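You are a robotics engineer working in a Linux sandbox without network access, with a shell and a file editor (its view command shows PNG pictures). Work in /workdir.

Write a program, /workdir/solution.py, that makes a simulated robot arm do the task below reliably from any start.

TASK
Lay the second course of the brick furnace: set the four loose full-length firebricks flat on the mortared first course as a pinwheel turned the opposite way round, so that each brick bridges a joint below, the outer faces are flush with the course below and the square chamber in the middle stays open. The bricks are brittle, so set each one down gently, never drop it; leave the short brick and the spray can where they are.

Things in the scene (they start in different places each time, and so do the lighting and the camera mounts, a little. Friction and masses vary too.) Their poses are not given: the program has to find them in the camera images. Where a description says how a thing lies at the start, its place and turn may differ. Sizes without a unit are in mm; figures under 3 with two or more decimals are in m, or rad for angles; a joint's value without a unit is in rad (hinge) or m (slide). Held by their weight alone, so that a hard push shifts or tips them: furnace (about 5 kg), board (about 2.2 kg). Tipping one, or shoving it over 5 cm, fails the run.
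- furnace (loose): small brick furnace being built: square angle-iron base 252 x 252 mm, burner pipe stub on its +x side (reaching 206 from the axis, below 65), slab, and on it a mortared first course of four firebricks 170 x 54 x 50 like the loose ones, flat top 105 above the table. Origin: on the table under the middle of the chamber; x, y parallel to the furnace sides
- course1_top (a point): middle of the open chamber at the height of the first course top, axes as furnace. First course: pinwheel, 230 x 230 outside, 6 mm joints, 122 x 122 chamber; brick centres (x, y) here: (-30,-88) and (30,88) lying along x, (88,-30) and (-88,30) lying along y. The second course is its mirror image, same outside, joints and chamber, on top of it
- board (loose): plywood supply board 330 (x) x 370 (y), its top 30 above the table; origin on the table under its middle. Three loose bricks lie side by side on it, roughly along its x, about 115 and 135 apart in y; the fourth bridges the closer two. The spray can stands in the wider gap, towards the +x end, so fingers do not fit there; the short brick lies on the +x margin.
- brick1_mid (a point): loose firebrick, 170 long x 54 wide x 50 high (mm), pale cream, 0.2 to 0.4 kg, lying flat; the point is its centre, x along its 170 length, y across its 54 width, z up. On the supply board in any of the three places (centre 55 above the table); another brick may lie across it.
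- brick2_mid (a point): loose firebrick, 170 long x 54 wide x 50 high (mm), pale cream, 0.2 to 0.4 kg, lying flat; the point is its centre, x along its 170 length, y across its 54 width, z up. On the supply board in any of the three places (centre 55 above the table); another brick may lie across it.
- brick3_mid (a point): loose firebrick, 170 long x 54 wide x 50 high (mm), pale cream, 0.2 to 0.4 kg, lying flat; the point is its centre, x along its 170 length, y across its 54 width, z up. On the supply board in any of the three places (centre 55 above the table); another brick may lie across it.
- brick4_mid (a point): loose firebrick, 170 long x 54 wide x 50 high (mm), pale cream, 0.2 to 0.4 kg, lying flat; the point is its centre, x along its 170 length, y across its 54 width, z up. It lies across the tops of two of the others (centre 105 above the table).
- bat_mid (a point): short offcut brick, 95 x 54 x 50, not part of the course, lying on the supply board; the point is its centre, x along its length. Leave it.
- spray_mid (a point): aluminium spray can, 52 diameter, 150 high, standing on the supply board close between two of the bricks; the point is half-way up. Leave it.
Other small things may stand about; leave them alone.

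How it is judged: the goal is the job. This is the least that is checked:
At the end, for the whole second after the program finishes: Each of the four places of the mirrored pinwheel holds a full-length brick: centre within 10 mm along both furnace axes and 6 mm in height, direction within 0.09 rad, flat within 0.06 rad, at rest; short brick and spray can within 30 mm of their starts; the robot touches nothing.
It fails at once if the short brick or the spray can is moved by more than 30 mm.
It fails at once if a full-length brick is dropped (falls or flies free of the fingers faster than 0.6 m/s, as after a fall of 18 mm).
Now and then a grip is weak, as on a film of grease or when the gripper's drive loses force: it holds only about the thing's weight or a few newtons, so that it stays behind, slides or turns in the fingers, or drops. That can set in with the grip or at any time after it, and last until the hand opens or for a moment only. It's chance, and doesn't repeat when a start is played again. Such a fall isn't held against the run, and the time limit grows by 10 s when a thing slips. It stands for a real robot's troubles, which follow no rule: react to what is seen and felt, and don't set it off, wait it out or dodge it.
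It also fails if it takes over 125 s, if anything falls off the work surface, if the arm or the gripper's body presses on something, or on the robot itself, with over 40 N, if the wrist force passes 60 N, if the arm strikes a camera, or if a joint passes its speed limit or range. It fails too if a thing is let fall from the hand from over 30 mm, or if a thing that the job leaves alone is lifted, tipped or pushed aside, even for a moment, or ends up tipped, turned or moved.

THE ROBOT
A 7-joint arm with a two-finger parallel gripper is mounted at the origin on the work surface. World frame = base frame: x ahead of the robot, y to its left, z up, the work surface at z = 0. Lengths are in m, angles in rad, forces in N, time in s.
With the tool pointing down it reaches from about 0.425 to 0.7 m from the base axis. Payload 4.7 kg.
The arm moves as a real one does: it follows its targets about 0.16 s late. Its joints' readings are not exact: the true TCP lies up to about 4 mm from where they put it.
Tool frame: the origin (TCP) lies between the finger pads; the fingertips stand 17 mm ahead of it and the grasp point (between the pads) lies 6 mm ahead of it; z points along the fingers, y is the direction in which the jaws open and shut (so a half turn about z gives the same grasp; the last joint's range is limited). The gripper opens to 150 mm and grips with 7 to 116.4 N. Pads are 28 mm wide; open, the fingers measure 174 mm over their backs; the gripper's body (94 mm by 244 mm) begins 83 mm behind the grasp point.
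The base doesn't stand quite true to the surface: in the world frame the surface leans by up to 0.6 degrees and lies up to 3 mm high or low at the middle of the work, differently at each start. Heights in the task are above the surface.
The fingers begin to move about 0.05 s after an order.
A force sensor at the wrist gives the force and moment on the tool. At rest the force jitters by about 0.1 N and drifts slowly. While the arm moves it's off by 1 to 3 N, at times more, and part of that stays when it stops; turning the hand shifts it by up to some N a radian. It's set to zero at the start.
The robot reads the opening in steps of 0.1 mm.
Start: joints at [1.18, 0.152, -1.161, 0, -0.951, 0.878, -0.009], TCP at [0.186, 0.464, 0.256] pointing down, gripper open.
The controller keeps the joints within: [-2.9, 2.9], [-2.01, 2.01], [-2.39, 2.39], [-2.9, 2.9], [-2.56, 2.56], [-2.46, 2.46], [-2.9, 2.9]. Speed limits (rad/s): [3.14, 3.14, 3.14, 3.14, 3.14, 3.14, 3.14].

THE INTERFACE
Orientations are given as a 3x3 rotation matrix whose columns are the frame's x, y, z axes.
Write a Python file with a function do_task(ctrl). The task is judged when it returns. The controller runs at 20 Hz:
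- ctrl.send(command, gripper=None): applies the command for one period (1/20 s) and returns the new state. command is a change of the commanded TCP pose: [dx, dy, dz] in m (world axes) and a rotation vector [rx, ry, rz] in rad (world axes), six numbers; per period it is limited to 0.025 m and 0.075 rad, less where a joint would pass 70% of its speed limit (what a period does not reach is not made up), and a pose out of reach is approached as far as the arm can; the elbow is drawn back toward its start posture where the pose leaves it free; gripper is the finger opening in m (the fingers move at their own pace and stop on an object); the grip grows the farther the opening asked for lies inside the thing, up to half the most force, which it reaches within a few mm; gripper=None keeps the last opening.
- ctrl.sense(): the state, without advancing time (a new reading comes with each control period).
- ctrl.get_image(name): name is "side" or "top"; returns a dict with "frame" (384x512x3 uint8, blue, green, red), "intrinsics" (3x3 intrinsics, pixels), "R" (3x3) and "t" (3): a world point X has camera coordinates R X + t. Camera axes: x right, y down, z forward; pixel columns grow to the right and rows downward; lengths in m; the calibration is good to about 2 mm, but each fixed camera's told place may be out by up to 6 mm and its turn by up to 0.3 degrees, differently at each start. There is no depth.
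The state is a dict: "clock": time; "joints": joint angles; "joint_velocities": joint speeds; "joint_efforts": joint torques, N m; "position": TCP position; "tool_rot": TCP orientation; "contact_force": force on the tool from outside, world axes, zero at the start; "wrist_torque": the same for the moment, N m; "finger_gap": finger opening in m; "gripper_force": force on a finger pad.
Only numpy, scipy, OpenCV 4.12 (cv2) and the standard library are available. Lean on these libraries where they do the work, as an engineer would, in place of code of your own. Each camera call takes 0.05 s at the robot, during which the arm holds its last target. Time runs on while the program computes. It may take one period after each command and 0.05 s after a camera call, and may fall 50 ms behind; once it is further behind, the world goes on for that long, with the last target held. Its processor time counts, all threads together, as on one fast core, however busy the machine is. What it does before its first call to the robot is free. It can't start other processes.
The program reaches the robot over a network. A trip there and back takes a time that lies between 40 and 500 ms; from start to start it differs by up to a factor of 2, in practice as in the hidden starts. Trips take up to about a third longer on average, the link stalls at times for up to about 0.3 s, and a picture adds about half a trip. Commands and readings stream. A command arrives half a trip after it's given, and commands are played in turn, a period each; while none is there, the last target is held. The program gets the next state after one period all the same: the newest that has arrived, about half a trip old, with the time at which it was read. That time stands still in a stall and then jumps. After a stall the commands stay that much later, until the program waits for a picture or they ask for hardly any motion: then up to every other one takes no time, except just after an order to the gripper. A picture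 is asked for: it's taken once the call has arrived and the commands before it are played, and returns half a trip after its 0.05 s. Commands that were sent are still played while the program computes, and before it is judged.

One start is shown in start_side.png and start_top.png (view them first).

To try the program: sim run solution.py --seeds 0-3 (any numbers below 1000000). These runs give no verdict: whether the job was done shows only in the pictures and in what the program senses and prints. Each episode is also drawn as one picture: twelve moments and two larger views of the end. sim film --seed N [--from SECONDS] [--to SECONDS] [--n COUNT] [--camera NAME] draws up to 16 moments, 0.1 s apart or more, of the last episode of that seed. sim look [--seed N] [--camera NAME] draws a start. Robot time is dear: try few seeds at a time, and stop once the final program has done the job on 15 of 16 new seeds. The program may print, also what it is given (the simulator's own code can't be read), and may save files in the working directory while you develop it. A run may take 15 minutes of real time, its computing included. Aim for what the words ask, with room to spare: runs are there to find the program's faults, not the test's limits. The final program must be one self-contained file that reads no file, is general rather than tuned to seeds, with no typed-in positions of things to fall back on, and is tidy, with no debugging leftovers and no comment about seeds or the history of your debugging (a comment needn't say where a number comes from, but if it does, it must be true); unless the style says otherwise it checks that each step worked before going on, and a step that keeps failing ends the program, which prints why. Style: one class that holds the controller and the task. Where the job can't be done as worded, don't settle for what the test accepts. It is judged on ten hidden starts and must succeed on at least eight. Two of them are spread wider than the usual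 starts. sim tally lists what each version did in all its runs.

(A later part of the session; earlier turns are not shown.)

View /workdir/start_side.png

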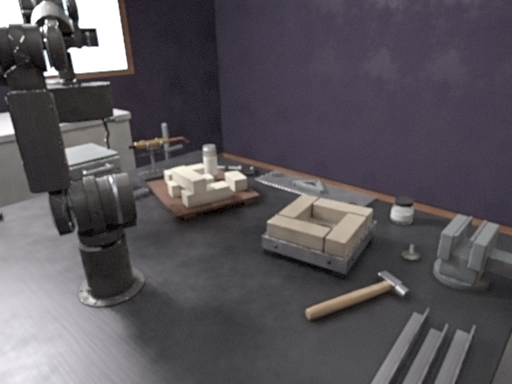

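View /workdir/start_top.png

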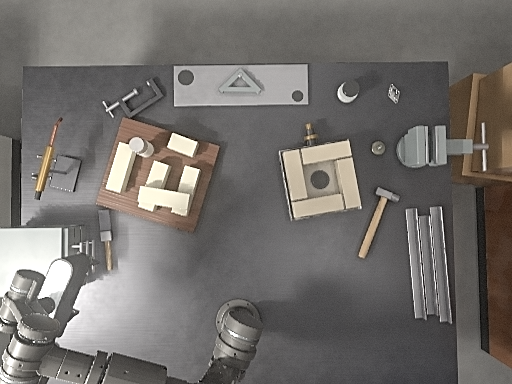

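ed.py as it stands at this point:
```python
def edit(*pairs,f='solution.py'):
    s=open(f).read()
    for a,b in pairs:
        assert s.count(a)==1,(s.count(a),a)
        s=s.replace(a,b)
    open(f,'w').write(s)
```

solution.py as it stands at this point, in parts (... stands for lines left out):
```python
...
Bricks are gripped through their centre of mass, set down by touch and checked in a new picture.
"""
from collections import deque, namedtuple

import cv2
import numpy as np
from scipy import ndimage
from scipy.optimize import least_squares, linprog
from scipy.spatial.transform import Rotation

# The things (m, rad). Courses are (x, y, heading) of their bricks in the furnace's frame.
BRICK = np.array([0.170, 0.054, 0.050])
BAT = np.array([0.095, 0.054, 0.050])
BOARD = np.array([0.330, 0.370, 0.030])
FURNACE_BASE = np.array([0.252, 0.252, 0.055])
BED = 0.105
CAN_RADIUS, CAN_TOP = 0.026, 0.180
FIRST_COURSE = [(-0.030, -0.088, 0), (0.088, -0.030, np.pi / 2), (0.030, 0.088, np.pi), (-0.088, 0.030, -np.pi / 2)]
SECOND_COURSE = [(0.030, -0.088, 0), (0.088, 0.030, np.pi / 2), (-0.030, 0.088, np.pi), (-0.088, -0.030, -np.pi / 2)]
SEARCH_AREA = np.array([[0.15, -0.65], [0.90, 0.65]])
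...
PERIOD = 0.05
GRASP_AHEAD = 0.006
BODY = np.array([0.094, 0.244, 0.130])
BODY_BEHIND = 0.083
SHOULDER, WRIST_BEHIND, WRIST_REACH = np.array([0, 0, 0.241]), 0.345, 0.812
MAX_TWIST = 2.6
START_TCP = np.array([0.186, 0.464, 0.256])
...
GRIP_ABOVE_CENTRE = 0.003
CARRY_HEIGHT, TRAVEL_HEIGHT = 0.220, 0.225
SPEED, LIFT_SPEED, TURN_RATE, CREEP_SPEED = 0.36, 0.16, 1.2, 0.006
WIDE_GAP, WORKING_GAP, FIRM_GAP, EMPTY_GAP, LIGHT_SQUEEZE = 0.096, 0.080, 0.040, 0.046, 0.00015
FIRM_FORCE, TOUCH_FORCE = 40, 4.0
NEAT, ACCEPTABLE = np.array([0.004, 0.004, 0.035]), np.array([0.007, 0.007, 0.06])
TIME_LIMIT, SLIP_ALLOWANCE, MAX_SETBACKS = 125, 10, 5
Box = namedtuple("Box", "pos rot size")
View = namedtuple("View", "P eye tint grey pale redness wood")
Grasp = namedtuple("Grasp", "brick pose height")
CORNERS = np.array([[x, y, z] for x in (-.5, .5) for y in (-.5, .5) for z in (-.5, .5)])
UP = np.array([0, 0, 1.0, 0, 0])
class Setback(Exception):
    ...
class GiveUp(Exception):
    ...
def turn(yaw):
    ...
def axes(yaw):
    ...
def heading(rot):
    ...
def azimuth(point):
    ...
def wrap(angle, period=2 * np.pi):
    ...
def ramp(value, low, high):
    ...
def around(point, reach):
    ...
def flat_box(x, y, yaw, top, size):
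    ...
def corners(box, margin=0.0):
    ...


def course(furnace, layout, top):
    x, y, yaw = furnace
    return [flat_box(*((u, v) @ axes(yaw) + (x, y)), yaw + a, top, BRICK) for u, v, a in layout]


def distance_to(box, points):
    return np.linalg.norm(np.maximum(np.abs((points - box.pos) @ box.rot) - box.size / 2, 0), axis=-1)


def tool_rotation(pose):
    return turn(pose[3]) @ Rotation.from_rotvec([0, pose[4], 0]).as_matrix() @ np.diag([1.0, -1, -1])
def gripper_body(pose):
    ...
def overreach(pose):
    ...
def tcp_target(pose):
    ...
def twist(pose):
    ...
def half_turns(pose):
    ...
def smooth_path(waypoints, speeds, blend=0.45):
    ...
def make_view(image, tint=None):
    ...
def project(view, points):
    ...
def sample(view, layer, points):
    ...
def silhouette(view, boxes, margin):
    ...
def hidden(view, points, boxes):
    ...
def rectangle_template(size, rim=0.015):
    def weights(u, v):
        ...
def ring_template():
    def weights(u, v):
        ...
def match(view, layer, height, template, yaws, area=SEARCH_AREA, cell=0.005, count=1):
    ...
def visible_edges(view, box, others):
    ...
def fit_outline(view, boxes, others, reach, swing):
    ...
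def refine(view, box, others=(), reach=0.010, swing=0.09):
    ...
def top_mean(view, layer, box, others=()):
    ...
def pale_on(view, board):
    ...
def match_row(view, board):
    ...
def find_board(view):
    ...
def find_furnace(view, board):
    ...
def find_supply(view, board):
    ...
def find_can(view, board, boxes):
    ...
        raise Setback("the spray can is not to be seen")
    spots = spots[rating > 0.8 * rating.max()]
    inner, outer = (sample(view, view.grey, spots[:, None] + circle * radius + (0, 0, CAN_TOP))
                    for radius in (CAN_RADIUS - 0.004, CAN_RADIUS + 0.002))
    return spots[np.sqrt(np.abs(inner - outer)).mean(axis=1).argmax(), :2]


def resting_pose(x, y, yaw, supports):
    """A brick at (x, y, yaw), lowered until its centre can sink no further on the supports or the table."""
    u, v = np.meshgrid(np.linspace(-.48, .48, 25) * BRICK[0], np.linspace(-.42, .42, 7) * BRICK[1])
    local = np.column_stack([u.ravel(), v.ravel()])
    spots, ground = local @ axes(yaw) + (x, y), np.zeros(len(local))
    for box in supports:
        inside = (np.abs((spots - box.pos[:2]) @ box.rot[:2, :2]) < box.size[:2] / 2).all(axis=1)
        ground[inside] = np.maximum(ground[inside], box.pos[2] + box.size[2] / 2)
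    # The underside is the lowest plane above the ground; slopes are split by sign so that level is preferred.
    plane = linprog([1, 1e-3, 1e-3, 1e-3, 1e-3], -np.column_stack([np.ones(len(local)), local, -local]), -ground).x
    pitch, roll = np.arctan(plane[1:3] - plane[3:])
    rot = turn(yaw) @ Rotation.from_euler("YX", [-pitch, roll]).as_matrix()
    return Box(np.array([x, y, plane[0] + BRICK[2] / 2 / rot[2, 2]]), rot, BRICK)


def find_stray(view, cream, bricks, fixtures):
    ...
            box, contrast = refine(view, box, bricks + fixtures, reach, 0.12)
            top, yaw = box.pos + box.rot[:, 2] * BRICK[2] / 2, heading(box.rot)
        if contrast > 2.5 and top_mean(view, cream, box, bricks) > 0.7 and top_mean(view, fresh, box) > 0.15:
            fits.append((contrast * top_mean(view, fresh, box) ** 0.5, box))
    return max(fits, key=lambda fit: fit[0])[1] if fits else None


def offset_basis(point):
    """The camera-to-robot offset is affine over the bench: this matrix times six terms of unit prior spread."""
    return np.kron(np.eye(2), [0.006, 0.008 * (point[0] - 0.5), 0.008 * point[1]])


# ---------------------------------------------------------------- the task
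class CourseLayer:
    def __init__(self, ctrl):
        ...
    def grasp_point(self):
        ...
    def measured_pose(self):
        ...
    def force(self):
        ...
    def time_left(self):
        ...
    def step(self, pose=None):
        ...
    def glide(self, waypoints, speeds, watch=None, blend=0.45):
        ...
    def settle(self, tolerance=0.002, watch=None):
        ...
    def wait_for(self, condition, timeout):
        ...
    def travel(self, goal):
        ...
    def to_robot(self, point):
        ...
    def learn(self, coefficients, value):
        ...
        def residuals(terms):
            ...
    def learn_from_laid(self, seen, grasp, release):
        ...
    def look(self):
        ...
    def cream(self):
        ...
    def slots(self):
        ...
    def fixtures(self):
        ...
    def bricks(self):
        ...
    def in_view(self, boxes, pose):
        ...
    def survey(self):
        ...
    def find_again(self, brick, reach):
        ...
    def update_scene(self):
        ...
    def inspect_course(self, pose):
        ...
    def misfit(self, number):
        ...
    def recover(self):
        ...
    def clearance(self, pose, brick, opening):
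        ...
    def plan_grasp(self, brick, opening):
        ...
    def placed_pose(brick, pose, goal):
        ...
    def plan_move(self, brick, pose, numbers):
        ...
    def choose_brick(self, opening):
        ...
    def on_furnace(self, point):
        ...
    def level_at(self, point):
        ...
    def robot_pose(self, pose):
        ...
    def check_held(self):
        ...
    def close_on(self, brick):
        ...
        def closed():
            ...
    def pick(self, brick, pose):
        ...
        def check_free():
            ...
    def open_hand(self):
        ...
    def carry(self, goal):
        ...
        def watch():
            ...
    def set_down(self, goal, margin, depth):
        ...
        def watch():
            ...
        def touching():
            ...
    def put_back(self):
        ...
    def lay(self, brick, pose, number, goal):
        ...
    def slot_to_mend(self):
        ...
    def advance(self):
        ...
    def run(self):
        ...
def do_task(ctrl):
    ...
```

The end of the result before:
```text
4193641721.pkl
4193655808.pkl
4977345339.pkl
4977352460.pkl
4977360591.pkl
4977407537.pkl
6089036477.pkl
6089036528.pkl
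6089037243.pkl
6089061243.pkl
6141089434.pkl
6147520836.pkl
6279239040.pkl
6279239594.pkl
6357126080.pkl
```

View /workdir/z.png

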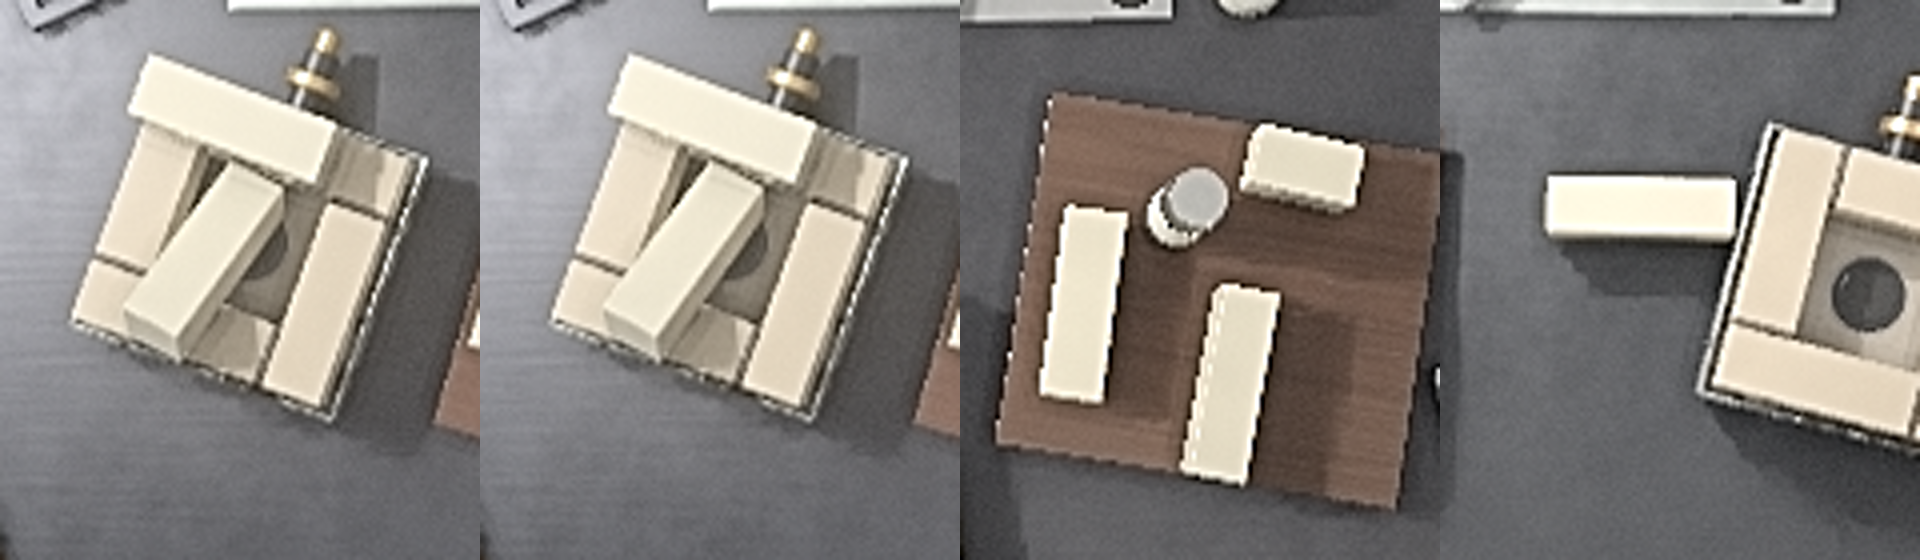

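```bash
cd /workdir; cp solution.py v1.py; python3 - <<'E'
from ed import edit
s=open('solution.py').read()
a=s.index("def resting_pose");b=s.index("def offset_basis")
s=s[:a]+'''def brick_edges():
    """Points on a brick's twelve edges, each with the normals of the two faces that meet there."""
    rows = []
    for axis, count in enumerate((12, 4, 4)):
        along, first, second = np.roll(np.eye(3), -axis, axis=0)
        rows += [((share * along + (a * first + b * second) / 2) * BRICK, a * first, b * second)
                 for share in (np.arange(count) + 0.5) / count - 0.5 for a in (-1, 1) for b in (-1, 1)]
    return np.array(rows).transpose(1, 0, 2)


def fit_fallen(view, layer, supports, x, y, yaw):
    """The pose near (x, y, yaw), level or leaning, in which a brick rests on the supports and fits the picture."""
    cell, low = 0.002, np.array([x, y]) - 0.16
    ground = np.zeros((160, 160), np.float32)
    for box in sorted(supports, key=lambda b: b.pos[2] + b.size[2] / 2):
        outline = np.round((corners(box, -0.003)[:, :2] - low) / cell).astype(np.int32)
        cv2.fillConvexPoly(ground, cv2.convexHull(outline), box.pos[2] + box.size[2] / 2)
    underside = np.array([(u, v, -.5) for u in np.linspace(-.5, .5, 22) for v in np.linspace(-.5, .5, 5)]) * BRICK
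    edges = brick_edges()

    def rest(poses):
        """Centres and rotations for rows of (x, y, yaw, pitch, roll), each lowered until it touches."""
        rots = Rotation.from_euler("ZYX", poses[:, 2:]).as_matrix()
        points = underside @ rots.transpose(0, 2, 1)
        cells = ((points[..., :2] + poses[:, None, :2] - low) / cell + 0.5).astype(int)
        heights = (ground[cells[..., 1], cells[..., 0]] - points[..., 2]).max(axis=1)
        return np.column_stack([poses[:, :2], heights]), rots

    def cost(columns):
        centres, rots = rest(columns.T)
        rocked = [rest(columns.T + (0, 0, 0, *tilt))[0][:, 2] for tilt in ((.06, 0), (-.06, 0), (0, .15), (0, -.15))]
        wobble = np.maximum(centres[:, 2] - np.min(rocked, axis=0), 0)
        points, first, second = edges[:, None] @ rots.transpose(0, 2, 1)
        points = points + centres[:, None]
        sight = view.eye - points
        facing = [(sight * normal).sum(axis=-1) > 0 for normal in (first, second)]
        outline, crease = facing[0] ^ facing[1], facing[0] & facing[1]
        outward = np.cross(np.cross(first, second), sight)
        outward *= (np.sign((outward * (first + second)).sum(axis=-1)) / np.linalg.norm(outward, axis=-1))[..., None]
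        step, change = (sample(view, values, points - reach * outward) - sample(view, values, points + reach * outward)
                        for values, reach in ((view.grey, 0.0025), (layer, 0.005)))
        contrast = np.sqrt(np.where(outline, np.maximum(step, 0), np.abs(step)) + 10) - np.sqrt(10)
        fit = ((contrast + 4 * change) * outline + 0.5 * contrast * crease).sum(axis=1) / outline.sum(axis=1)
        return 300 * wobble - fit

    bounds = [(x - 0.04, x + 0.04), (y - 0.04, y + 0.04), (yaw - 0.3, yaw + 0.3), (-0.8, 0.8), (-0.7, 0.7)]
    best = differential_evolution(cost, bounds, "rand1bin", maxiter=70, popsize=16, tol=0, mutation=(0.3, 0.7),
                                  recombination=0.9, seed=0, polish=False, vectorized=True, updating="deferred")
    pose = best.x if np.any(np.abs(best.x[3:]) > (0.06, 0.15)) else np.r_[best.x[:3], 0, 0]
    (centre,), (rot,) = rest(pose[None])
    return Box(centre, rot, BRICK), -best.fun


def find_stray(view, cream, bricks, fixtures):
    """A fallen brick anywhere on the bench, given the bricks that are accounted for; None if there is none."""
    known = silhouette(view, bricks, 0.003)
    layer = cream * (1 - 0.7 * known)
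    _, *pose = match(view, layer, 0.09, rectangle_template(BRICK), np.radians(np.arange(0, 180, 7.5)))[0]
    box, fit = fit_fallen(view, layer, bricks + fixtures, *pose)
    if is_level(box):
        box, _ = refine(view, box, bricks + fixtures, 0.005, 0.03)
    print("   fit", fit, top_mean(view, cream * (1 - known), box))
    return box if fit > 4 and top_mean(view, cream * (1 - known), box) > 0.15 else None


'''+s[b:]
s=s.replace("least_squares, linprog","differential_evolution, least_squares")
s=s.replace("def distance_to(",'''def is_level(box):
    return box.rot[2, 2] > 0.999


def distance_to(''')
open('solution.py','w').write(s)
E
cat > ts.py <<'E'
import pickle,numpy as np,cv2,time,sys
from solution import *
import solution as S
cv2.setNumThreads(1)
np.set_printoptions(precision=3,suppress=True)
class C:
    def __init__(s,st): s.st=st
    def sense(s): return s.st
    def get_image(s,n): return s.im
o=[]
for n,t in eval(sys.argv[1]):
    log,ims=pickle.load(open(f'logs/{n}.pkl','rb'));ims=[i for i in ims if i[0]=='top']
    c=C(log[0][2]);c.im=ims[0][2];L=CourseLayer(c);L.survey()
    c.im=min(ims[1:],key=lambda x:abs(log[x[1]-1][2]['clock']-t))[2];L.look()
    L.loose=[b for b in (L.find_again(b,.007) for b in L.loose[1:]) if b is not None]
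    for k,sl in enumerate(L.slots()):
        b=L.find_again(sl,.01)
        if b is not None and refine(L.view,b,L.fixtures(),.001,.01)[1]>5: L.laid[k]=b
    t0=time.time();b=find_stray(L.view,L.cream(),L.bricks(),L.fixtures())
    if b is None: print('none');continue
    print(n,len(L.loose),list(L.laid),b.pos,Rotation.from_matrix(b.rot).as_euler('ZYX'),'%.2fs'%(time.time()-t0))
    K=5;im=cv2.resize(c.im['frame'],None,fx=K,fy=K,interpolation=cv2.INTER_CUBIC)
    p=((project(L.view,corners(b))+.5)*K).astype(int)
    for i in range(8):
        for j in(1,2,4):
            if i&j==0: cv2.line(im,tuple(p[i]),tuple(p[i|j]),(255,0,0) if (i&1 and j!=1) else (0,0,255),1)
    q=p.mean(0).astype(int);o.append(im[q[1]-190:q[1]+190,q[0]-190:q[0]+190])
while len(o)%4: o.append(o[0]*0)
cv2.imwrite('z.png',np.vstack([np.hstack(o[i:i+4]) for i in range(0,len(o),4)]))
E
python3 ts.py "[('6357126080',38.3),('6357126080',46.3),('6279239594',11.4),('6279239040',11.5),('6279239594',37.9),('6279239040',38.7),('4977407537',41),('6141089434',12.2)]" | grep -v AGAIN
```

View /workdir/z.png

```text
Traceback (most recent call last):
TypeError: fit_fallen.<locals>.cost() takes 1 positional argument but 9 were given

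The above exception was the direct cause of the following exception:

Traceback (most recent call last):
TypeError: The map-like callable must be of the form f(func, iterable)

The above exception was the direct cause of the following exception:

Traceback (most recent call last):
  File "/workdir/ts.py", line 19, in <module>
    t0=time.time();b=find_stray(L.view,L.cream(),L.bricks(),L.fixtures())
                     ~~~~~~~~~~^^^^^^^^^^^^^^^^^^^^^^^^^^^^^^^^^^^^^^^^^^
  File "/workdir/solution.py", line 425, in find_stray
    box, fit = fit_fallen(view, layer, bricks + fixtures, *pose)
               ~~~~~~~~~~^^^^^^^^^^^^^^^^^^^^^^^^^^^^^^^^^^^^^^^
  File "/workdir/solution.py", line 413, in fit_fallen
    best = differential_evolution(cost, bounds, "rand1bin", maxiter=70, popsize=16, tol=0, mutation=(0.3, 0.7),
RuntimeError: The map-like callable must be of the form f(func, iterable), returning a sequence of numbers the same length as 'iterable'
```

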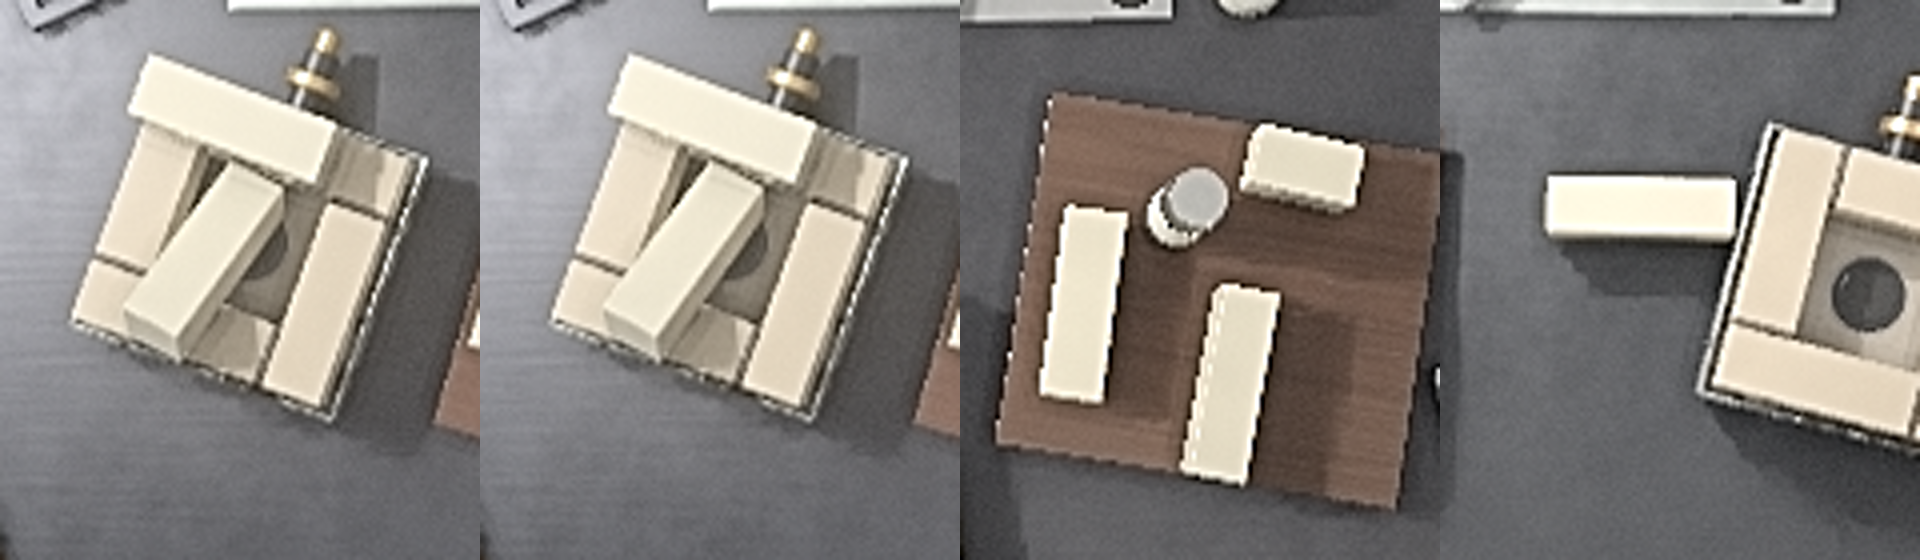

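```bash
cd /workdir; python3 - <<'E'
from ed import edit
edit(('''bounds, "rand1bin", maxiter=70, popsize=16, tol=0, mutation=(0.3, 0.7),
                                  recombination=0.9, seed=0, polish=False, vectorized=True, updating="deferred")''','''bounds, strategy="rand1bin", maxiter=70, popsize=16, tol=0,
                                  mutation=(0.3, 0.7), recombination=0.9, seed=0, polish=False,
                                  vectorized=True, updating="deferred")'''))
E
python3 ts.py "[('6357126080',38.3),('6357126080',46.3),('6279239594',11.4),('6279239040',11.5),('6279239594',37.9),('6279239040',38.7),('4977407537',41),('6141089434',12.2)]" | grep -v AGAIN
```

View /workdir/z.png

```text
   fit 7.809019693239071 1.0
6357126080 2 [1] [0.556 0.234 0.117] [ 2.609 -0.468  0.07 ] 0.32s
   fit 7.838560470166096 1.0
6357126080 2 [1] [0.556 0.234 0.117] [ 2.615 -0.467  0.056] 0.32s
   fit 13.184770612088439 0.99056643
6279239594 3 [] [ 0.293 -0.035  0.025] [0.104 0.    0.   ] 0.33s
   fit 9.568374158633492 0.83384055
6279239040 3 [] [ 0.605 -0.085  0.073] [ 1.66  -0.607 -0.189] 0.32s
   fit 12.998590342189821 0.9936207
6279239594 1 [2] [ 0.443 -0.301  0.101] [ 2.819 -0.559  0.241] 0.33s
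   fit 9.852904032520135 0.84849834
6279239040 1 [0] [ 0.609 -0.084  0.025] [1.564 0.    0.   ] 0.33s
   fit 8.747435803758119 0.0
none
   fit 8.216873245152357 0.29587942
6141089434 3 [] [0.557 0.211 0.105] [1.652 0.    0.   ] 0.33s
```

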